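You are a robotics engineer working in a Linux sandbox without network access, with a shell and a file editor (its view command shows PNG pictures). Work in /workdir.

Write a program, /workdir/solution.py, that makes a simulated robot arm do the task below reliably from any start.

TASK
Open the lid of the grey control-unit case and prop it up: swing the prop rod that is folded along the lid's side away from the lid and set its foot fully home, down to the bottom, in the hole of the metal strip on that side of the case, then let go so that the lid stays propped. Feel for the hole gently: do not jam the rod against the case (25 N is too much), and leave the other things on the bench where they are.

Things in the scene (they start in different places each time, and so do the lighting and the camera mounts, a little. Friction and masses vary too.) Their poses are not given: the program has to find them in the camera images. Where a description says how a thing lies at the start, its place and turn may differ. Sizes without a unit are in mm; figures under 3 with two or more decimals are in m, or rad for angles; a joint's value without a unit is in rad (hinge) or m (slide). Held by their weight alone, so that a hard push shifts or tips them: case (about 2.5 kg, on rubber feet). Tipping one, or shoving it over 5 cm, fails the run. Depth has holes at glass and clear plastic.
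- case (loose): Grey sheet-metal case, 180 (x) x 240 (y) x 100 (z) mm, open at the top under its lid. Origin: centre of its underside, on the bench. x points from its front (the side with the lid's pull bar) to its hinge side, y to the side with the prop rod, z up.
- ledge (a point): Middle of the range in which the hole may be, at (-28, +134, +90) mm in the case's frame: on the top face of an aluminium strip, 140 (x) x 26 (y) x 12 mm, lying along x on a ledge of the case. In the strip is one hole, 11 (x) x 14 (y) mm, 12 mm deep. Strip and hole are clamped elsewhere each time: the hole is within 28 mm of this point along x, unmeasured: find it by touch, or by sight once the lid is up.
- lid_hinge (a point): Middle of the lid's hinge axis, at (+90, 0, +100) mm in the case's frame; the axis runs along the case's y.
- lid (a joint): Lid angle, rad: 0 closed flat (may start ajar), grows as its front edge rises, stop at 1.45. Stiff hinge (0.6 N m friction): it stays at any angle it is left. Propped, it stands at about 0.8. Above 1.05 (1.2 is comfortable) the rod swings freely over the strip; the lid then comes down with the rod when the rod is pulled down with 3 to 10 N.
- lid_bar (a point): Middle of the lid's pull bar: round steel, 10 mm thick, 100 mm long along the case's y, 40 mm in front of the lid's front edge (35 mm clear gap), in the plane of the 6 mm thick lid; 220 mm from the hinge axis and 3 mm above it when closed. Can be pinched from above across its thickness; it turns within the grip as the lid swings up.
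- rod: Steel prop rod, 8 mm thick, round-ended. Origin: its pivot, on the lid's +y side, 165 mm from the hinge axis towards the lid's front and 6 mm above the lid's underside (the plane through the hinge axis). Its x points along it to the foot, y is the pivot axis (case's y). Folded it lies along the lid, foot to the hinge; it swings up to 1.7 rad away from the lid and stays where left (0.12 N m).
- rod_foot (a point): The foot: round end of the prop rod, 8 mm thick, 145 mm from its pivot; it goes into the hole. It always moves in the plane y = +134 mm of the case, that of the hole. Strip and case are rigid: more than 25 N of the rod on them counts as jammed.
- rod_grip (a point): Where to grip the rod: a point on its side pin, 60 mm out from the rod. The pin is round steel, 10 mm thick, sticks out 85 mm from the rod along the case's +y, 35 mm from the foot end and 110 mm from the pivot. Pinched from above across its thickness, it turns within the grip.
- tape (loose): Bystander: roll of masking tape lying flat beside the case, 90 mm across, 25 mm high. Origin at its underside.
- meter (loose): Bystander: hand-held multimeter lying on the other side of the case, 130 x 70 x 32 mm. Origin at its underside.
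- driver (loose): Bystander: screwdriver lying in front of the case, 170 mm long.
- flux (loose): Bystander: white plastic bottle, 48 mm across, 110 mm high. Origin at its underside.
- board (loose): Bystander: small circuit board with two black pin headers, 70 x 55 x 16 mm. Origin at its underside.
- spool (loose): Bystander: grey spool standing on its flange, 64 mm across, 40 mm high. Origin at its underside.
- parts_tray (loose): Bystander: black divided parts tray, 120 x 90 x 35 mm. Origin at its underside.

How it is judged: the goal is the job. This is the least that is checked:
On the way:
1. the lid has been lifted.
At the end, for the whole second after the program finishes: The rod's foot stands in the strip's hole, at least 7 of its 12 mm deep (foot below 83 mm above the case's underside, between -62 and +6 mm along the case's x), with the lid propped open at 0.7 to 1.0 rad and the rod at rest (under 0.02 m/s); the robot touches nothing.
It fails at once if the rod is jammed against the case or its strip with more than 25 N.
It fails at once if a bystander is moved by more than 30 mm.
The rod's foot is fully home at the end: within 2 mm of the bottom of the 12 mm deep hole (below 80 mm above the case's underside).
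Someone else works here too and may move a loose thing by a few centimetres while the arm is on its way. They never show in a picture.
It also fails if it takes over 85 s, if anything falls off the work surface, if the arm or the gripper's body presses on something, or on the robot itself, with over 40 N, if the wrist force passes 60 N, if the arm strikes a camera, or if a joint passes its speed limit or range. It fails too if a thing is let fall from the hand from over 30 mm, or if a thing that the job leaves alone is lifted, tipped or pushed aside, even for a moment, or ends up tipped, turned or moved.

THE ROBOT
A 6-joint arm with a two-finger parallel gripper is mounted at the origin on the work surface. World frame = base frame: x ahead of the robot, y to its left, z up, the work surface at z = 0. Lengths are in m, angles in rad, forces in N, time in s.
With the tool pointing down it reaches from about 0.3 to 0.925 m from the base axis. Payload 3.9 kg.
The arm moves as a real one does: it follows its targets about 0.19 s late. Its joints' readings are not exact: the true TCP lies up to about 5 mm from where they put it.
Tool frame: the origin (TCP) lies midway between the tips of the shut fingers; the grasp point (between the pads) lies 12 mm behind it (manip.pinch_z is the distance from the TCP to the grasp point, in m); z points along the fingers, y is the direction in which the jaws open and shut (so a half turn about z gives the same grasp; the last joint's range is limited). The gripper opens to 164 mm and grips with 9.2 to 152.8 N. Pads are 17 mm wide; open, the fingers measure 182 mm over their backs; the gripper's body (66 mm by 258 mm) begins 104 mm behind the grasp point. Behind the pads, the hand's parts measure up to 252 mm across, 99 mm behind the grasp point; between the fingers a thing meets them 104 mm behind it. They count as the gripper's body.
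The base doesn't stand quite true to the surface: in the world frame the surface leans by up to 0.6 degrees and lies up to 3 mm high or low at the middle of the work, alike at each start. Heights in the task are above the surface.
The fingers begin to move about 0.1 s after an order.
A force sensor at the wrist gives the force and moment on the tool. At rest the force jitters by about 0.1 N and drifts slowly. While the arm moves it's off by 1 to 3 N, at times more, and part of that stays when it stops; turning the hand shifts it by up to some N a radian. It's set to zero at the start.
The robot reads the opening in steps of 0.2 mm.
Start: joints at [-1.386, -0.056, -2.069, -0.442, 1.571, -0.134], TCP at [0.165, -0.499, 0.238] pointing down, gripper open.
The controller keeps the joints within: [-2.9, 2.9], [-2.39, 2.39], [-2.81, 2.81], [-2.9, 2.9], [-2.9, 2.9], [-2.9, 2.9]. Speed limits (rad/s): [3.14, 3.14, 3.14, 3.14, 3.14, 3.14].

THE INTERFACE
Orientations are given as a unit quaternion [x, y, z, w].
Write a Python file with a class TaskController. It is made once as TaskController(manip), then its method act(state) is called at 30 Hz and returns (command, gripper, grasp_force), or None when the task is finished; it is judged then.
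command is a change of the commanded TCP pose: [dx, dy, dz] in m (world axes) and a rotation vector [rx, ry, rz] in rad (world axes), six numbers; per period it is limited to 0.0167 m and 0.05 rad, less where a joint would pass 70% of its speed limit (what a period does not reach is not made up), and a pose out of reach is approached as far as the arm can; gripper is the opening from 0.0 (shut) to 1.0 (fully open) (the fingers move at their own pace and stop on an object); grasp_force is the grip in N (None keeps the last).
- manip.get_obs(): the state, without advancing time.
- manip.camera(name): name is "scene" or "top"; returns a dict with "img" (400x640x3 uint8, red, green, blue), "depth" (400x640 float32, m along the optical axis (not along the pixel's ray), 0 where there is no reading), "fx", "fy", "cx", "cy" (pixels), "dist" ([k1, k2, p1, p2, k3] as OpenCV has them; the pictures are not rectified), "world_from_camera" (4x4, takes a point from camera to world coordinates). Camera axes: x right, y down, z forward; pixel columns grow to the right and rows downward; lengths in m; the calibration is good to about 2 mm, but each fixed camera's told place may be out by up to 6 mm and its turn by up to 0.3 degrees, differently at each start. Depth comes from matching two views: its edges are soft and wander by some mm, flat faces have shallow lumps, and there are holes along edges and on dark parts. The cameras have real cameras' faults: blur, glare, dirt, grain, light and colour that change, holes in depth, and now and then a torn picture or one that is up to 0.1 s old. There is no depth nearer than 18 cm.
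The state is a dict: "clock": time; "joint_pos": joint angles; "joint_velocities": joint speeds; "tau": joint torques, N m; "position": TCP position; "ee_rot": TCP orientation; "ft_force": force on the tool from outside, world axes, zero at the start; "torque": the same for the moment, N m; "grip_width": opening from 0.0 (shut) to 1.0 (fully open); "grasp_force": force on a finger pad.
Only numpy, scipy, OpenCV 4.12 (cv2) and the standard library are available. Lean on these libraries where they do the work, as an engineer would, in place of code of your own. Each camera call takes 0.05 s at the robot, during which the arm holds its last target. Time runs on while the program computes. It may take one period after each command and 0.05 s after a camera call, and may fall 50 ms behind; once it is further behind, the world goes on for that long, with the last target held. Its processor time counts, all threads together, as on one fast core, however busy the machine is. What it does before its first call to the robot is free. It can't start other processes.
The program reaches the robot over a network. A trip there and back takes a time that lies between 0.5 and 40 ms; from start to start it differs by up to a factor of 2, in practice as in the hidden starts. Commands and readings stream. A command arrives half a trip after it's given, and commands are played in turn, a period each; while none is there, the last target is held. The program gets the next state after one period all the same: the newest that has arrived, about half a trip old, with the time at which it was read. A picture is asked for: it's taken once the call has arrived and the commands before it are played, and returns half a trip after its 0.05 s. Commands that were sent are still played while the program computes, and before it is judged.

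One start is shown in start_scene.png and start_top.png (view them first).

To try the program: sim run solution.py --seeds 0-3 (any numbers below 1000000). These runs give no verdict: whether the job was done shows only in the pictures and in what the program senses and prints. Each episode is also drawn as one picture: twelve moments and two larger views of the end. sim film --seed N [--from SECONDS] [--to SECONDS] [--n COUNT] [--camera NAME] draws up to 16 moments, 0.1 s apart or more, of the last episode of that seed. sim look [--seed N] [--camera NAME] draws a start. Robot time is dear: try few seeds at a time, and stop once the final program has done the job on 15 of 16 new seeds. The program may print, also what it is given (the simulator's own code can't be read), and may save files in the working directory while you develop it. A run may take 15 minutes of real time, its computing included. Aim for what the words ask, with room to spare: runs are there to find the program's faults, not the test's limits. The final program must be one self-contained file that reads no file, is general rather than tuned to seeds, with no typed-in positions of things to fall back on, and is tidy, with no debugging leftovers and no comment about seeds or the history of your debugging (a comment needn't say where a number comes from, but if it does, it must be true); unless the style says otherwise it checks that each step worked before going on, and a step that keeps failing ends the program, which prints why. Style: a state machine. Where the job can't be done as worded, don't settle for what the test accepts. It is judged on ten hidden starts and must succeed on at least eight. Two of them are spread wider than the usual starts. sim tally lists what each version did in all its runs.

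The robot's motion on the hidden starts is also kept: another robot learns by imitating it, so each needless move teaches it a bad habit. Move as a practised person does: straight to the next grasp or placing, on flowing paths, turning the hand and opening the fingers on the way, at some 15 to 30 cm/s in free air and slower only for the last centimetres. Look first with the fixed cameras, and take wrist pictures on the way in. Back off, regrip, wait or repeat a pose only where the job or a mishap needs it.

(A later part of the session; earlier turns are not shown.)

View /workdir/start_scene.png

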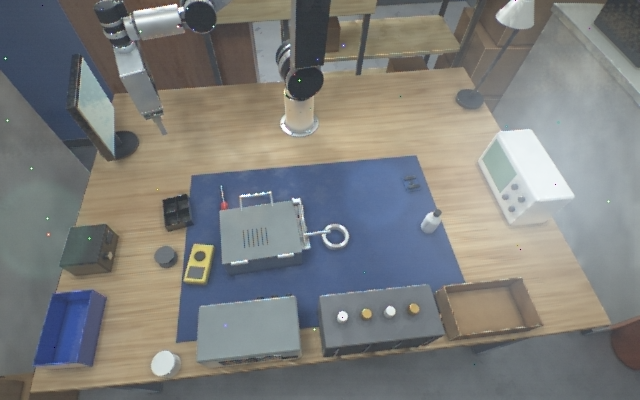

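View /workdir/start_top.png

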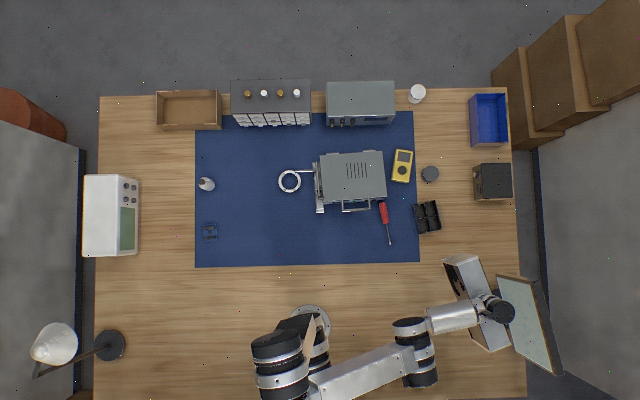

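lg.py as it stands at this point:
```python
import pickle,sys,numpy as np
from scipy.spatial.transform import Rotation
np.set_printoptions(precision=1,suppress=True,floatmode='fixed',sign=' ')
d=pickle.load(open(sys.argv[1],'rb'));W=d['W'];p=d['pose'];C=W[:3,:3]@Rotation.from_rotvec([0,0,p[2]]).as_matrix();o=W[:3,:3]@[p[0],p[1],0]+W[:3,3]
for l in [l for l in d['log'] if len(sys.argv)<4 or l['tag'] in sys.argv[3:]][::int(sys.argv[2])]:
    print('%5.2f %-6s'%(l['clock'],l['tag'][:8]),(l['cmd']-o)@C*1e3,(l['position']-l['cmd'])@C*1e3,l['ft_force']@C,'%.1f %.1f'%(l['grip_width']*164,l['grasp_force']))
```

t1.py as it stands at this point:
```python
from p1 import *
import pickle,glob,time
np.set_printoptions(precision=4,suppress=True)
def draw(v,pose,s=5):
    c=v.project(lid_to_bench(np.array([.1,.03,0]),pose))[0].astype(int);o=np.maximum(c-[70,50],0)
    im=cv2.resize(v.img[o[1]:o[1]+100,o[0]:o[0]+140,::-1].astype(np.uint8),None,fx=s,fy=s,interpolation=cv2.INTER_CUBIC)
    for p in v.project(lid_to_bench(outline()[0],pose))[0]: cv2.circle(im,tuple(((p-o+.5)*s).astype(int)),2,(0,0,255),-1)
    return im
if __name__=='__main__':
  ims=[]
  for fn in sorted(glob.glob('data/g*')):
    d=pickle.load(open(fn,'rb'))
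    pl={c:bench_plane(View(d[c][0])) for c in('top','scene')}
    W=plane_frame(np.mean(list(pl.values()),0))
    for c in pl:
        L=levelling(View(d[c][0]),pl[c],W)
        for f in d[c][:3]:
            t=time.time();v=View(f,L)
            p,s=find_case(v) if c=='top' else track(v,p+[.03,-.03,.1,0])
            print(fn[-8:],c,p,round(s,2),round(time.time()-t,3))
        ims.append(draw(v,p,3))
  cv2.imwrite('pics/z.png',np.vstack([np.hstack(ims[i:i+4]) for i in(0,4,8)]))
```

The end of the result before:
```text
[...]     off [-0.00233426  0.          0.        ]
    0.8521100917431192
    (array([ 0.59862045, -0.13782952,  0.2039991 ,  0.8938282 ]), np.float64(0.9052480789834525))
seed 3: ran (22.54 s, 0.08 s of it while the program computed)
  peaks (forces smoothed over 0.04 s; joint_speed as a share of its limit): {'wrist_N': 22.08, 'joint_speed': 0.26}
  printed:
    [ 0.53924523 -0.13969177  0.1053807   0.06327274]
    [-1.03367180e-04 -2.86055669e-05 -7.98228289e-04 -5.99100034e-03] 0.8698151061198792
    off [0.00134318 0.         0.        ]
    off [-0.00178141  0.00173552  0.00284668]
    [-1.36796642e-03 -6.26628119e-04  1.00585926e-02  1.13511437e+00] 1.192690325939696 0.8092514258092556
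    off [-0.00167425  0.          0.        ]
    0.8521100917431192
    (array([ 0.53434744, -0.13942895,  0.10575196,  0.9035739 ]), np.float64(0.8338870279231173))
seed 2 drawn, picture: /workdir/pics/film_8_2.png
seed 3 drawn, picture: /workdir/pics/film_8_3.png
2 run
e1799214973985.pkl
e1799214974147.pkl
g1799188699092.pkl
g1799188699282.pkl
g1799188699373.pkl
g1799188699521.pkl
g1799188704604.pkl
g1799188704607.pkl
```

View /workdir/pics/film_8_2.png

```bash
cd /workdir; python3 lg.py data/e1799214973985.pkl 3; python3 lg.py data/e1799214974147.pkl 1 down end| tail -45 | head -32
cat > t2.py <<'E'
from t1 import *
rows=[]
for fn in sorted(glob.glob('data/e*')):
    d=pickle.load(open(fn,'rb'))
    for cam in('top','scene'):
        r=[]
        for tag,c,f in d['shots'][4:]:
            if c!=cam: continue
            v=View(f,d['L'][c]);p,s=track(v,np.r_[d['pose'][:3],.89 if tag=='end' else 1.19]);print(tag,c,p,s);r.append(cv2.resize(draw(v,p,4),(490,350)))
        rows.append(np.hstack(r))
cv2.imwrite('pics/z.png',np.vstack(rows))
E
python3 t2.py
```

View /workdir/pics/z.png

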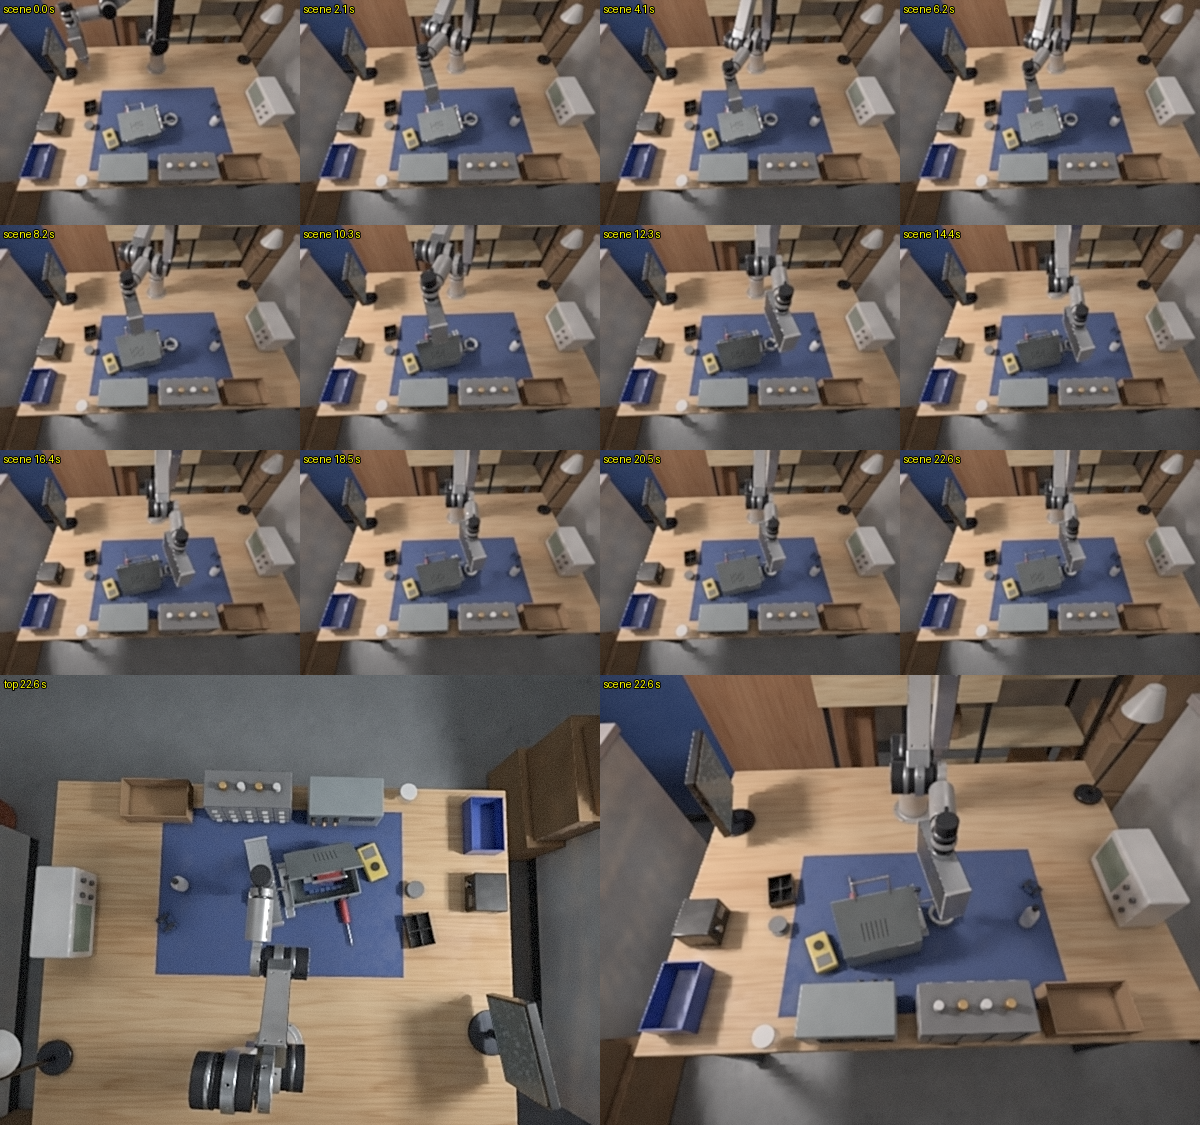

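```text
 0.00 app    [-505.5 -256.8  236.1] [-0.4 -0.3  0.0] [ 0.0  0.0  0.0] 163.9 0.0
 0.28 app    [-499.7 -252.8  236.1] [-6.2 -4.2  0.1] [-0.2 -0.2 -0.4] 163.9 0.0
 0.38 app    [-487.6 -244.6  236.0] [-16.7 -12.0   1.1] [-1.2 -1.2 -0.1] 154.7 0.0
 0.48 app    [-470.0 -232.6  235.8] [-27.9 -19.9   1.4] [-1.0 -0.6 -0.1] 140.6 0.0
 0.58 app    [-448.0 -217.7  235.5] [-38.0 -26.7   1.3] [-0.4 -0.8  0.2] 125.8 0.0
 0.68 app    [-422.6 -200.3  234.9] [-46.5 -32.7   1.6] [-0.5 -0.8  0.7] 110.8 0.0
 0.78 app    [-394.7 -181.3  234.0] [-53.1 -37.6   2.3] [-1.8 -1.2  1.0] 96.1 0.0
 0.88 app    [-365.3 -161.3  232.6] [-57.6 -41.0   3.0] [ 0.8 -1.5  1.3] 81.1 0.0
 0.98 app    [-335.4 -141.0  230.9] [-60.1 -43.0   3.9] [-1.1  0.2  2.0] 66.3 0.0
 1.08 app    [-305.9 -120.9  228.6] [-60.8 -43.7   4.9] [-0.1 -1.6 -0.3] 51.3 0.0
 1.18 app    [-277.4 -101.5  225.8] [-60.0 -42.7   5.6] [-1.9 -0.9 -1.0] 38.7 0.0
 1.28 app    [-250.8  -83.4  222.4] [-57.6 -41.1   6.8] [ 0.1 -2.6 -0.8] 36.3 0.0
 1.38 app    [-226.4  -66.8  218.4] [-53.9 -38.5   8.5] [ 0.1 -0.8 -1.9] 36.1 0.0
 1.48 app    [-204.7  -52.0  214.0] [-49.2 -35.2   9.7] [ 1.5 -0.2 -1.9] 36.1 0.0
 1.58 app    [-185.8  -39.2  209.2] [-44.1 -31.0  10.3] [ 0.9  1.9  0.1] 36.1 0.0
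 1.68 app    [-170.0  -28.4  203.9] [-38.7 -26.2  10.4] [ 0.7 -0.1 -1.0] 36.1 0.0
 1.78 app    [-157.2  -19.7  198.5] [-32.7 -21.8  11.1] [ 0.8  0.5 -0.8] 36.1 0.0
 1.88 app    [-147.2  -12.9  192.9] [-26.7 -17.5  11.5] [ 0.8  0.2  1.1] 36.1 0.0
 1.98 app    [-139.8   -7.8  187.4] [-21.0 -13.5  11.6] [-0.3  1.0 -0.6] 36.1 0.0
 2.08 app    [-134.6   -4.3  182.1] [-15.7 -10.0  11.6] [ 0.8  0.4 -0.3] 36.1 0.0
 2.18 app    [-131.3   -2.1  177.2] [-10.4  -7.5  11.9] [ 1.5  1.5  0.2] 36.1 0.0
 2.28 app    [-129.4   -0.8  172.9] [-6.5 -5.1 10.9] [ 1.4 -0.3 -0.3] 36.1 0.0
 2.38 app    [-128.5   -0.2  169.3] [-3.9 -3.1  9.2] [-0.6  0.1 -0.2] 36.1 0.0
 2.48 app    [-128.2    0.1  166.7] [-2.0 -1.7  7.3] [ 0.0 -0.1 -0.3] 36.1 0.0
 2.58 app    [-128.2    0.1  165.3] [-0.9 -0.9  5.1] [ 0.1  0.2 -0.1] 36.1 0.0
 2.68 desc   [-128.2    0.1  165.0] [-0.4 -0.5  2.7] [-0.4 -0.1 -0.2] 36.1 0.0
 2.89 desc   [-128.1    0.1  165.0] [-0.1 -0.2  0.6] [-0.2  0.1 -0.2] 36.1 0.0
 2.99 desc   [-128.1    0.1  164.8] [-0.0 -0.2  0.5] [ 0.1 -0.2 -0.1] 36.1 0.0
 3.09 desc   [-128.1    0.0  164.1] [-0.0 -0.2  1.1] [ 0.1 -0.1 -0.1] 36.1 0.0
 3.19 desc   [-128.1    0.0  161.7] [ 0.0 -0.2  3.2] [-0.0 -0.2  0.2] 36.1 0.0
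 3.29 desc   [-128.1    0.0  156.6] [ 0.0 -0.2  7.2] [ 0.2 -0.5  0.2] 36.1 0.0
 3.39 desc   [-128.1    0.0  148.2] [ 0.1 -0.2 13.1] [ 0.0 -0.3  1.0] 36.1 0.0
 3.49 desc   [-128.1    0.0  136.9] [ 0.1 -0.3 19.1] [-0.4 -0.0  0.9] 36.1 0.0
 3.59 desc   [-128.1    0.0  125.3] [ 0.2 -0.3 22.5] [ 0.2 -0.4  0.9] 36.1 0.0
 3.69 desc   [-128.1    0.0  116.8] [ 0.1 -0.3 20.5] [-0.3 -0.8  0.7] 36.1 0.0
 3.79 desc   [-128.1   -0.0  115.0] [-0.0 -0.2 12.0] [-0.4  0.2 -0.4] 36.1 0.0
 3.89 desc   [-128.1   -0.0  115.0] [-0.2  0.0  4.7] [-0.0  0.3 -0.7] 36.1 0.0
 3.99 desc   [-128.1   -0.0  115.0] [-0.2 -0.1  1.7] [ 0.3  0.1 -0.5] 36.1 0.0
 4.09 desc   [-128.1   -0.0  115.0] [ 0.0 -0.2  0.8] [ 0.3 -0.4 -0.1] 36.1 0.0
 4.19 desc   [-128.1   -0.0  115.0] [ 0.1 -0.2  0.5] [ 0.0 -0.2  0.2] 36.1 0.0
 4.29 desc   [-128.1   -0.0  115.0] [ 0.1 -0.2  0.4] [ 0.1 -0.1  0.1] 36.1 0.0
 4.39 close  [-128.1   -0.0  115.0] [ 0.1 -0.2  0.3] [ 0.1 -0.2  0.2] 36.1 0.0
 4.49 close  [-128.1   -0.0  115.0] [ 0.0 -0.2  0.2] [ 0.3 -0.0  0.4] 36.1 0.0
 4.59 close  [-128.1   -0.0  115.0] [ 0.0 -0.1  0.2] [ 0.2 -0.2  0.3] 26.9 0.0
 4.69 close  [-128.1   -0.0  115.0] [ 0.0 -0.1  0.2] [ 0.3 -0.2  0.4] 12.5 0.0
 4.79 close  [-128.1   -0.0  115.0] [-0.3 -0.2  0.0] [-1.2 -0.6  0.5] 9.4 15.0
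 4.89 close  [-128.1   -0.0  115.0] [-0.3 -0.2  0.0] [-1.4 -1.0  0.6] 9.4 15.0
 4.99 close  [-128.1   -0.0  115.0] [-0.3 -0.2  0.0] [-1.8 -1.1  0.7] 9.4 15.0
 5.09 close  [-128.1   -0.0  115.0] [-0.3 -0.2  0.0] [-2.0 -1.3  0.8] 9.4 15.0
 5.19 close  [-128.1   -0.0  115.0] [-0.2 -0.2  0.0] [-2.2 -1.5  0.8] 9.4 15.0
 5.29 close  [-128.1   -0.0  115.0] [-0.2 -0.2  0.0] [-2.5 -1.7  0.9] 9.4 15.0
 5.39 centre [-128.1   -0.0  115.0] [-0.2 -0.2  0.0] [-2.8 -1.9  1.0] 9.4 15.0
 5.49 centre [-128.2   -0.0  115.0] [-0.1 -0.2  0.0] [-3.0 -2.0  1.1] 9.4 15.0
 5.59 centre [-128.3   -0.0  115.0] [-0.0 -0.2  0.0] [-3.3 -2.2  1.2] 9.4 15.0
 5.69 centre [-128.4   -0.0  115.0] [ 0.1 -0.2  0.0] [-3.2 -2.6  1.5] 9.4 15.0
 5.79 centre [-128.5   -0.0  115.0] [ 0.2 -0.1  0.0] [-3.0 -3.1  1.4] 9.4 15.0
 5.89 centre [-128.6   -0.0  115.0] [ 0.3 -0.1 -0.0] [-2.7 -3.8  1.6] 9.4 15.0
 5.99 centre [-128.7   -0.0  115.0] [ 0.3 -0.1 -0.0] [-2.0 -4.3  1.4] 9.4 15.0
 6.09 centre [-128.7   -0.0  115.0] [ 0.3 -0.1 -0.0] [-0.3 -5.1 -0.4] 9.4 15.0
 6.19 centre [-128.7   -0.0  115.0] [ 0.3 -0.1  0.0] [ 1.2 -5.9 -2.1] 9.4 15.0
 6.29 centre [-128.6   -0.0  115.0] [ 0.3 -0.1  0.0] [ 1.4 -6.0 -2.3] 9.4 15.0
 6.39 lift   [-128.7   -0.1  114.1] [ 0.3 -0.0  0.9] [ 1.5 -6.1 -2.4] 9.4 15.0
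 6.49 lift   [-128.6   -0.2  114.9] [ 0.2  0.2  0.1] [ 1.0 -5.8 -2.3] 9.4 15.0
 6.59 lift   [-128.2   -0.4  117.2] [-0.1  0.3 -2.2] [ 0.5 -5.2 -2.2] 9.4 15.0
 6.69 lift   [-127.6   -0.5  120.8] [-0.9  0.8 -5.8] [ 3.0 -5.1 -5.7] 9.4 15.0
 6.79 lift   [-126.6   -0.7  125.8] [-1.9  1.4 -9.3] [ 4.0 -3.8 -5.8] 9.4 15.0
 6.89 lift   [-125.3   -0.7  131.8] [ -2.7   1.4 -12.1] [ 3.2 -1.4 -5.3] 9.4 15.0
 6.99 lift   [-123.5   -0.7  138.9] [ -3.6   1.4 -14.4] [-0.0  0.4 -5.6] 9.4 15.0
 7.09 lift   [-121.4   -0.6  146.9] [ -4.6   1.3 -16.6] [-3.4  4.3 -4.9] 9.4 15.0
 7.19 lift   [-118.8   -0.5  155.6] [ -5.6   1.0 -18.3] [-4.4  4.4 -4.4] 9.4 15.0
 7.29 lift   [-115.6   -0.3  165.0] [ -6.7   0.8 -19.8] [-5.9  3.9 -3.3] 9.4 15.0
 7.39 lift   [-111.7   -0.2  174.7] [ -8.1   0.6 -21.0] [-6.9  4.8 -3.8] 9.4 15.0
 7.49 lift   [-107.1   -0.1  184.8] [ -9.6   0.5 -21.9] [-6.1  4.1 -3.2] 9.4 15.0
 7.59 lift   [-101.8    0.1  194.9] [-11.0   0.4 -22.3] [-6.5  3.4 -1.8] 9.4 15.0
 7.69 lift   [-95.9   0.2 205.1] [-12.5   0.3 -22.6] [-8.4  4.1 -2.4] 9.4 15.0
 7.79 lift   [-89.3   0.3 215.1] [-13.9   0.1 -22.4] [-8.7  4.5 -1.3] 9.4 15.0
 7.89 lift   [-82.1   0.4 224.8] [-15.1  -0.0 -21.9] [-9.8  3.2 -0.1] 9.4 15.0
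 7.99 lift   [-74.5   0.6 234.1] [-16.3  -0.1 -21.1] [-9.2  5.1 -0.0] 9.4 15.0
 8.09 lift   [-66.3   0.7 242.8] [-17.1  -0.2 -19.3] [-4.3  3.6 -1.3] 9.4 15.0
 8.19 lift   [-57.8   0.8 250.8] [-17.9  -0.2 -17.8] [-4.1  1.9 -2.1] 9.4 15.0
 8.29 lift   [-49.2   0.9 258.2] [-18.5  -0.3 -16.3] [-7.0  3.4 -0.9] 9.4 15.0
 8.39 lift   [-40.7   1.0 264.9] [-18.7  -0.3 -14.7] [-6.5  3.3  0.5] 9.4 15.0
 8.49 lift   [-32.3   1.0 270.9] [-18.5  -0.4 -13.0] [-7.2  2.0  1.7] 9.4 15.0
 8.59 lift   [-24.2   1.1 276.2] [-18.1  -0.5 -11.3] [-7.0  3.0  1.4] 9.4 15.0
 8.69 lift   [-16.6   1.2 280.7] [-17.3  -0.6  -9.6] [-6.9  2.7  2.8] 9.4 15.0
 8.79 lift   [ -9.6   1.3 284.5] [-16.2  -0.6  -7.9] [-6.9  2.4  4.2] 9.4 15.0
 8.89 lift   [ -3.4   1.4 287.6] [-14.8  -0.6  -6.4] [-6.4  2.0  2.8] 9.4 15.0
 8.99 lift   [   1.8    1.5  290.1] [-13.1  -0.7  -4.9] [-6.7  1.5  2.8] 9.4 15.0
 9.09 lift   [   6.0    1.5  292.0] [-11.0  -0.7  -3.5] [-6.0  0.8  2.4] 9.4 15.0
 9.19 lift   [   9.1    1.5  293.3] [-8.7 -0.7 -2.2] [-4.3  0.8  0.8] 9.4 15.0
 9.29 lift   [  10.7    1.5  294.0] [-6.2 -0.7 -1.0] [-4.6  0.4  1.8] 9.4 15.0
 9.39 lift   [  11.0    1.5  294.2] [-3.3 -0.7  0.2] [-5.0  0.3  2.4] 9.4 15.0
 9.49 lift   [  11.0    1.5  294.2] [-1.5 -0.7  0.9] [-5.4  0.0  2.9] 9.4 15.0
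 9.59 lift   [  11.0    1.5  294.2] [-0.7 -0.7  1.2] [-5.7 -0.0  3.0] 9.4 15.0
 9.69 lift   [  11.0    1.5  294.2] [-0.4 -0.7  1.3] [-5.5  0.1  2.9] 9.4 15.0
 9.79 lift   [  11.0    1.5  294.2] [-0.3 -0.7  1.4] [-5.5  0.1  3.0] 9.4 15.0
 9.89 rel    [  11.0    1.5  294.2] [-0.3 -0.7  1.4] [-5.6  0.2  2.8] 9.4 15.0
 9.99 rel    [  11.0    1.5  294.2] [-0.3 -0.7  1.4] [-5.6  0.2  2.9] 9.4 15.0
10.09 rel    [  11.0    1.5  294.2] [ 0.1 -0.3  1.2] [ 0.1 -0.1  0.1] 18.6 0.0
10.19 rel    [  11.0    1.5  294.2] [ 0.1 -0.2  0.9] [-0.2 -0.3 -0.2] 32.0 0.0
10.29 rel    [  11.0    1.5  294.2] [ 0.1 -0.1  0.6] [-0.0 -0.3 -0.3] 35.6 0.0
10.39 topin  [  11.0    1.5  294.4] [ 0.2 -0.1  0.2] [-0.1 -0.1 -0.1] 36.1 0.0
10.59 topin  [  11.0    1.6  298.1] [ 0.2 -0.2 -3.6] [-0.1 -0.3 -0.1] 36.1 0.0
10.69 topin  [  10.9    2.4  305.3] [  0.2  -0.9 -10.3] [ 0.5  0.3 -0.5] 36.1 0.0
10.79 topin  [  10.8    4.7  314.4] [  0.1  -2.9 -16.1] [-0.2 -0.6 -1.0] 36.1 0.0
10.89 topin  [  10.9    9.6  324.0] [  0.0  -6.9 -18.8] [-0.4 -0.4  0.5] 36.1 0.0
10.99 topin  [  11.5   18.1  332.7] [ -0.5 -12.8 -18.8] [ 0.2 -0.9 -0.2] 36.1 0.0
11.09 topin  [  13.0   30.5  339.7] [ -1.7 -20.1 -16.5] [-0.9 -0.6  0.5] 36.1 0.0
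11.19 topin  [  15.6   46.9  344.3] [ -3.6 -28.1 -12.7] [-0.6 -1.1  1.2] 36.1 0.0
11.29 topin  [  19.6   66.7  346.1] [ -6.1 -35.7  -7.7] [-0.9 -0.4  0.6] 36.1 0.0
11.39 topin  [  25.2   88.8  345.0] [ -8.9 -42.0  -1.9] [-1.1 -2.0  0.2] 36.1 0.0
11.49 topin  [  32.1  111.9  340.5] [-11.3 -46.2   5.3] [-0.5 -1.1  0.4] 36.1 0.0
11.59 topin  [  39.9  134.3  332.5] [-13.8 -47.2  12.5] [ 0.5 -0.3 -0.1] 36.1 0.0
11.69 topin  [  48.0  154.5  320.8] [-15.3 -45.1  20.7] [-0.6  0.4 -0.0] 36.1 0.0
11.79 topin  [  55.7  171.2  305.1] [-15.4 -40.0  29.1] [-0.7  0.1  2.0] 36.1 0.0
11.89 topin  [  62.2  183.5  286.0] [-14.2 -32.6  36.9] [-0.2 -0.3  1.4] 36.1 0.0
11.99 topin  [  67.3  191.4  264.2] [-11.8 -23.9  43.5] [-0.2  0.6  1.9] 36.1 0.0
12.09 topin  [  70.6  195.3  241.4] [ -8.6 -15.0  47.8] [-0.3  1.8  0.6] 36.1 0.0
12.19 topin  [  72.4  196.1  219.9] [-5.2 -7.4 48.3] [ 1.4 -0.7  0.8] 36.1 0.0
12.29 topin  [  73.1  195.3  202.3] [-2.4 -1.9 43.9] [ 0.4 -0.5  0.0] 36.1 0.0
12.39 topin  [  73.3  194.3  191.5] [-0.6  0.9 33.9] [ 0.5  0.7 -0.5] 36.1 0.0
12.49 topin  [  73.3  194.0  189.1] [  0.1   1.2  19.4] [ 0.3 -1.7 -1.6] 36.1 0.0
12.69 topin  [  73.3  194.0  185.6] [ 0.5  1.1  7.5] [-0.1 -0.4  0.1] 36.1 0.0
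12.79 topin  [  73.3  194.0  179.1] [  0.6   0.7  11.3] [ 0.4  0.3  0.7] 36.1 0.0
12.89 topin  [  73.3  194.0  170.5] [  0.5   0.4  15.5] [-0.2  0.7  0.3] 36.1 0.0
12.99 topin  [  73.3  194.0  161.2] [  0.4   0.1  18.2] [ 0.1 -0.3  0.7] 36.1 0.0
13.09 topin  [  73.3  194.0  152.3] [ 0.2 -0.0 18.8] [ 0.3  0.0  0.3] 36.1 0.0
13.19 topin  [  73.3  194.0  145.0] [ 0.1 -0.1 17.2] [ 0.4 -1.1 -0.5] 36.1 0.0
13.29 topin  [  73.3  194.0  140.3] [ 0.0 -0.1 13.2] [ 0.5  0.6 -0.3] 36.1 0.0
13.39 topin  [  73.3  194.0  139.3] [-0.1 -0.1  7.2] [ 0.6 -0.2 -1.2] 36.1 0.0
13.49 topin  [  73.3  194.0  139.3] [-0.1 -0.2  2.9] [-0.0  0.1 -0.7] 36.1 0.0
13.59 topin  [  73.3  194.0  139.3] [-0.0 -0.2  1.2] [-0.4 -0.3 -0.5] 36.1 0.0
13.69 topin  [  73.3  194.0  139.3] [ 0.1 -0.2  0.6] [ 0.3 -0.1 -0.1] 36.1 0.0
13.79 topin  [  73.3  194.0  139.3] [ 0.1 -0.2  0.4] [ 0.2 -0.3 -0.2] 36.1 0.0
13.89 topin  [  73.3  194.0  139.3] [ 0.1 -0.2  0.3] [ 0.2 -0.1 -0.1] 36.1 0.0
13.99 close2 [  73.3  194.0  139.3] [ 0.0 -0.2  0.3] [ 0.2 -0.1 -0.2] 36.1 0.0
14.20 close2 [  73.3  194.0  139.3] [ 0.0 -0.2  0.2] [ 0.2 -0.2 -0.2] 36.1 0.0
14.30 close2 [  73.3  194.0  139.3] [ 0.0 -0.2  0.2] [ 0.4 -0.1 -0.2] 26.9 0.0
14.40 close2 [  73.3  194.0  139.3] [ 0.0 -0.2  0.2] [ 0.3 -0.2 -0.2] 12.5 0.0
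14.50 close2 [  73.3  194.0  139.3] [-0.0 -0.2  0.2] [-1.2 -0.4  1.5] 9.4 15.0
14.60 close2 [  73.3  194.0  139.3] [-0.0 -0.2  0.2] [-1.1 -0.2  1.5] 9.4 15.0
14.70 close2 [  73.3  194.0  139.3] [-0.0 -0.2  0.2] [-1.1 -0.2  1.6] 9.4 15.0
14.80 close2 [  73.3  194.0  139.3] [-0.0 -0.2  0.2] [-1.2 -0.2  1.5] 9.4 15.0
14.90 close2 [  73.3  194.0  139.3] [ 0.0 -0.2  0.2] [-1.1 -0.2  1.6] 9.4 15.0
15.00 close2 [  73.3  194.0  139.3] [-0.0 -0.2  0.2] [-1.1 -0.2  1.6] 9.4 15.0
15.10 centre2 [  73.3  194.0  139.3] [ 0.0 -0.2  0.2] [-1.2 -0.1  1.6] 9.4 15.0
15.20 centre2 [  73.2  194.0  139.3] [ 0.1 -0.2  0.2] [-1.1 -0.2  1.5] 9.4 15.0
15.30 centre2 [  73.2  194.0  139.3] [ 0.1 -0.2  0.2] [-1.1 -0.2  1.5] 9.4 15.0
15.40 centre2 [  73.1  194.0  139.3] [ 0.1 -0.2  0.2] [-1.2 -0.2  1.6] 9.4 15.0
15.50 centre2 [  73.1  194.0  139.3] [ 0.2 -0.2  0.2] [-1.0 -0.2  2.2] 9.4 15.0
15.60 centre2 [  73.1  194.0  139.3] [ 0.2 -0.2  0.1] [-0.9 -0.3  2.5] 9.4 15.0
15.70 centre2 [  73.0  194.0  139.3] [ 0.2 -0.2  0.1] [-0.5 -0.3  2.9] 9.4 15.0
15.80 centre2 [  73.0  194.0  139.3] [ 0.2 -0.2  0.1] [-0.2 -0.3  3.3] 9.4 15.0
15.90 centre2 [  73.0  194.0  139.3] [ 0.2 -0.2  0.1] [ 0.0 -0.3  3.5] 9.4 15.0
16.00 centre2 [  73.0  194.0  139.3] [ 0.2 -0.2  0.1] [-0.4 -0.6  4.0] 9.4 15.0
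16.10 swing  [  73.0  194.0  139.3] [ 0.2 -0.2  0.0] [-0.5 -0.4  4.6] 9.4 15.0
16.20 swing  [  72.5  194.0  139.2] [ 0.6 -0.2  0.2] [-0.2 -0.6  3.9] 9.4 15.0
16.30 swing  [  71.1  194.0  138.6] [ 1.8 -0.1  0.7] [ 0.2 -0.9  3.9] 9.4 15.0
16.40 swing  [  68.8  193.9  137.8] [ 3.4 -0.0  1.3] [ 0.6 -1.9  3.3] 9.4 15.0
16.50 swing  [  65.6  193.9  136.7] [ 5.2  0.0  1.9] [ 1.1 -2.0  3.2] 9.4 15.0
16.60 swing  [  61.6  193.8  135.5] [ 7.0  0.0  2.4] [ 1.3 -1.1  3.5] 9.4 15.0
16.70 swing  [  56.8  193.8  134.2] [ 8.6 -0.0  2.6] [ 1.2 -0.6  2.6] 9.4 15.0
16.80 swing  [  51.3  193.8  132.8] [ 10.2   0.0   2.8] [ 1.2 -0.6  1.8] 9.4 15.0
16.90 swing  [  45.1  193.8  131.5] [ 11.8   0.0   2.8] [ 1.5 -0.5  3.3] 9.4 15.0
17.00 swing  [  38.3  193.8  130.2] [ 13.2   0.0   2.8] [ 2.5 -0.4  1.7] 9.4 15.0
17.10 swing  [  31.0  193.8  129.1] [14.5 -0.0  2.9] [ 2.6  1.5  3.8] 9.4 15.0
17.20 swing  [  23.5  193.8  128.0] [15.6 -0.1  3.1] [ 1.5  0.8  4.9] 9.4 15.0
17.30 swing  [  15.9  193.8  127.1] [15.9 -0.1  2.7] [ 2.4  0.4  4.5] 9.4 15.0
17.40 swing  [   8.4  193.9  126.2] [15.8 -0.1  2.2] [ 2.6  0.7  2.8] 9.4 15.0
17.50 swing  [   1.2  193.9  125.5] [15.4 -0.1  1.8] [ 2.7 -0.4  1.9] 9.4 15.0
17.60 swing  [ -5.4 193.9 124.9] [14.5 -0.0  1.6] [ 3.3 -0.5  2.9] 9.4 15.0
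17.70 swing  [-11.2 193.9 124.3] [13.3 -0.0  1.4] [ 2.8 -0.6  1.3] 9.4 15.0
17.80 swing  [-15.9 193.9 123.9] [11.5 -0.0  1.2] [ 2.3 -0.3  1.5] 9.4 15.0
17.90 swing  [-19.4 193.9 123.6] [ 9.2 -0.0  0.9] [ 2.2 -0.2  1.4] 9.4 15.0
18.00 swing  [-21.4 193.9 123.4] [ 6.4 -0.0  0.7] [ 2.5  0.2  1.3] 9.4 15.0
18.10 down   [-21.5 193.9 123.3] [ 3.0 -0.0  0.5] [ 2.6  0.8  1.1] 9.4 15.0
18.20 down   [-21.7 193.9 122.4] [ 1.3 -0.0  1.2] [ 2.5  0.3  1.4] 9.4 15.0
18.30 down   [-22.0 193.9 121.5] [ 0.9 -0.1  1.8] [ 2.8  1.0  1.7] 9.4 15.0
18.40 down   [-22.3 193.9 120.6] [ 0.8 -0.1  2.3] [ 2.7  1.0  1.3] 9.4 15.0
18.50 down   [-22.6 193.9 119.7] [ 0.9 -0.1  2.7] [ 2.9  1.7  1.5] 9.4 15.0
18.60 down   [-22.9 193.9 118.8] [ 0.8 -0.1  2.6] [ 2.4  1.2  1.4] 9.4 15.0
18.70 down   [-23.2 193.9 117.9] [ 0.7 -0.1  2.4] [ 2.3  0.9  2.3] 9.4 15.0
18.80 down   [-23.4 193.9 117.0] [ 0.7 -0.1  2.3] [ 2.3  1.5  2.4] 9.4 15.0
18.90 down   [-23.7 193.9 116.1] [ 0.7 -0.1  2.2] [ 2.0  1.5  2.4] 9.4 15.0
19.00 down   [-24.0 193.9 115.1] [ 0.6 -0.1  2.2] [ 1.8  1.7  2.4] 9.4 15.0
19.10 down   [-24.3 193.9 114.2] [ 0.6 -0.1  2.2] [ 1.5  1.5  2.9] 9.4 15.0
19.20 down   [-24.5 193.9 113.3] [ 0.6 -0.1  2.1] [ 1.0  1.6  3.2] 9.4 15.0
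19.30 down   [-24.8 193.9 112.4] [ 0.6 -0.1  2.1] [ 1.2  1.6  3.5] 9.4 15.0
19.40 down   [-25.1 193.9 111.5] [ 0.6 -0.1  2.1] [ 1.0  1.6  3.5] 9.4 15.0
19.50 down   [-25.3 193.9 110.5] [ 0.6 -0.2  2.1] [ 1.1  1.6  3.5] 9.4 15.0
19.60 down   [-25.6 193.9 109.6] [ 0.5 -0.2  2.1] [ 0.6  1.4  3.5] 9.4 15.0
19.70 down   [-25.9 193.9 108.7] [ 0.5 -0.2  2.1] [ 0.5  1.5  3.7] 9.4 15.0
19.80 down   [-26.1 193.9 107.8] [ 0.5 -0.2  2.1] [ 0.9  1.3  3.6] 9.4 15.0
19.90 down   [-26.4 193.9 106.8] [ 0.5 -0.2  2.1] [ 0.3  1.7  3.5] 9.4 15.0
20.00 down   [-26.6 193.9 105.9] [ 0.7 -0.2  2.2] [-0.4  1.5  6.5] 9.4 15.0
20.10 down   [-26.9 193.9 105.0] [ 1.0 -0.3  2.7] [-3.0  2.4 12.1] 9.4 15.0
20.20 end    [-26.9 193.9 105.0] [ 1.2 -0.4  2.3] [-4.3  3.4 16.9] 9.4 15.0
20.30 end    [-26.9 193.9 105.0] [ 1.5 -0.5  2.1] [-3.7  3.4 18.4] 9.4 15.0
20.40 end    [-26.9 193.9 105.0] [ 1.6 -0.5  2.1] [-4.2  3.9 19.6] 9.4 15.0
20.50 end    [-26.9 193.9 105.0] [ 1.6 -0.5  2.0] [-4.6  4.0 20.0] 9.4 15.0
20.60 end    [-26.9 193.9 105.0] [ 1.6 -0.5  2.0] [-4.6  4.0 20.2] 9.4 15.0
20.70 end    [-26.9 193.9 105.0] [ 1.6 -0.5  2.0] [-4.7  4.1 20.2] 9.4 15.0
20.80 end    [-26.9 193.9 105.0] [ 1.6 -0.5  2.0] [-4.7  4.0 20.3] 9.4 15.0
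20.90 end    [-26.9 193.9 105.0] [ 1.6 -0.5  2.0] [-4.8  3.9 20.3] 9.4 15.0
21.00 end    [-26.9 193.9 105.0] [ 1.6 -0.5  2.0] [-4.7  4.0 20.3] 9.4 15.0
21.10 end    [-26.9 193.9 105.0] [ 1.6 -0.5  2.0] [-4.6  4.1 20.2] 9.4 15.0
19.67 down   [-25.1 194.1 109.0] [ 0.6 -0.2  2.1] [ 0.8  0.1  4.1] 9.4 15.0
19.70 down   [-25.2 194.1 108.7] [ 0.6 -0.2  2.1] [ 1.4 -0.3  3.9] 9.4 15.0
19.73 down   [-25.3 194.1 108.4] [ 0.6 -0.2  2.1] [ 0.9 -0.3  4.0] 9.4 15.0
19.77 down   [-25.4 194.1 108.1] [ 0.6 -0.2  2.1] [ 1.0 -0.5  4.1] 9.4 15.0
19.80 down   [-25.5 194.1 107.8] [ 0.6 -0.2  2.1] [ 1.2 -0.5  4.0] 9.4 15.0
19.83 down   [-25.5 194.1 107.4] [ 0.6 -0.2  2.1] [ 1.1 -0.5  3.9] 9.4 15.0
19.87 down   [-25.6 194.1 107.1] [ 0.6 -0.2  2.1] [ 0.9 -0.0  4.1] 9.4 15.0
19.90 down   [-25.7 194.1 106.8] [ 0.6 -0.2  2.1] [ 0.7  0.1  4.3] 9.4 15.0
19.93 down   [-25.8 194.1 106.5] [ 0.6 -0.2  2.1] [ 0.5 -0.3  4.0] 9.4 15.0
19.97 down   [-25.9 194.1 106.2] [ 0.6 -0.2  2.1] [ 0.3 -0.1  4.9] 9.4 15.0
20.00 down   [-26.0 194.1 105.9] [ 0.7 -0.2  2.2] [-0.5  0.4  7.3] 9.4 15.0
20.03 down   [-26.1 194.1 105.6] [ 0.8 -0.2  2.3] [-1.5  0.2  8.8] 9.4 15.0
20.07 down   [-26.2 194.1 105.3] [ 0.9 -0.2  2.5] [-2.3  0.3 10.8] 9.4 15.0
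20.10 down   [-26.2 194.1 105.0] [ 1.0 -0.3  2.6] [-2.7 -0.2 11.8] 9.4 15.0
20.13 end    [-26.2 194.1 105.0] [ 1.1 -0.3  2.5] [-3.8  0.2 14.3] 9.4 15.0
20.17 end    [-26.2 194.1 105.0] [ 1.2 -0.3  2.4] [-4.4  0.3 16.1] 9.4 15.0
20.20 end    [-26.2 194.1 105.0] [ 1.3 -0.3  2.3] [-3.9  0.2 16.9] 9.4 15.0
20.23 end    [-26.2 194.1 105.0] [ 1.4 -0.3  2.2] [-5.0  0.6 18.7] 9.4 15.0
20.27 end    [-26.2 194.1 105.0] [ 1.4 -0.3  2.1] [-5.6  0.6 19.9] 9.4 15.0
20.30 end    [-26.2 194.1 105.0] [ 1.5 -0.4  2.1] [-5.0  0.6 19.6] 9.4 15.0
20.33 end    [-26.2 194.1 105.0] [ 1.6 -0.4  2.0] [-5.2  0.5 20.3] 9.4 15.0
20.37 end    [-26.2 194.1 105.0] [ 1.6 -0.4  2.0] [-5.4  0.6 20.7] 9.4 15.0
20.40 end    [-26.2 194.1 105.0] [ 1.6 -0.4  2.0] [-5.3  0.5 20.0] 9.4 15.0
20.43 end    [-26.2 194.1 105.0] [ 1.6 -0.4  2.0] [-5.2  0.5 20.7] 9.4 15.0
20.47 end    [-26.2 194.1 105.0] [ 1.6 -0.4  2.0] [-5.3  0.6 20.8] 9.4 15.0
20.50 end    [-26.2 194.1 105.0] [ 1.7 -0.4  2.0] [-5.4  0.6 20.9] 9.4 15.0
20.53 end    [-26.2 194.1 105.0] [ 1.7 -0.4  1.9] [-5.5  0.6 21.0] 9.4 15.0
20.57 end    [-26.2 194.1 105.0] [ 1.7 -0.4  1.9] [-5.4  0.6 21.1] 9.4 15.0
20.60 end    [-26.2 194.1 105.0] [ 1.7 -0.4  1.9] [-5.5  0.6 21.1] 9.4 15.0
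20.63 end    [-26.2 194.1 105.0] [ 1.7 -0.4  1.9] [-5.5  0.6 21.0] 9.4 15.0
20.67 end    [-26.2 194.1 105.0] [ 1.7 -0.4  1.9] [-5.6  0.6 21.1] 9.4 15.0
20.70 end    [-26.2 194.1 105.0] [ 1.7 -0.4  1.9] [-5.5  0.6 21.2] 9.4 15.0
rel top [ 0.6004 -0.1385  0.2154  1.2181] 0.25051187742866904
topin top [ 0.6036 -0.1381  0.22    1.199 ] 0.4289379776225899
close2 top [ 0.6046 -0.1313  0.1508  1.1831] 0.1959156583840877
end top [ 0.6031 -0.1403  0.2593  0.8976] 0.45608442351926415
rel scene [ 0.6    -0.1394  0.2225  1.1881] 0.7378313214283911
topin scene [ 0.6001 -0.1395  0.214   1.1907] 0.9401533155353563
close2 scene [ 0.5998 -0.1389  0.2036  1.1857] 0.9236249708944867
end scene [ 0.5986 -0.1374  0.2061  0.8953] 0.9150898764493918
rel top [ 0.5291 -0.1413  0.0776  1.2277] 0.17951270320121482
topin top [ 0.5087 -0.1432  0.1008  1.3291] 0.17849112610992396
close2 top [ 0.5389 -0.1394  0.0733  1.1788] 0.4012918511168221
end top [ 0.5268 -0.1436  0.1058  0.9444] 0.3743681186264036
rel scene [ 0.5363 -0.139   0.1132  1.1915] 0.8071597544346513
topin scene [ 0.5364 -0.1386  0.1124  1.1893] 0.8978746006830137
close2 scene [ 0.5364 -0.1384  0.113   1.1837] 0.8930552663301977
end scene [ 0.5348 -0.1391  0.1025  0.9016] 0.8519383220588322
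```

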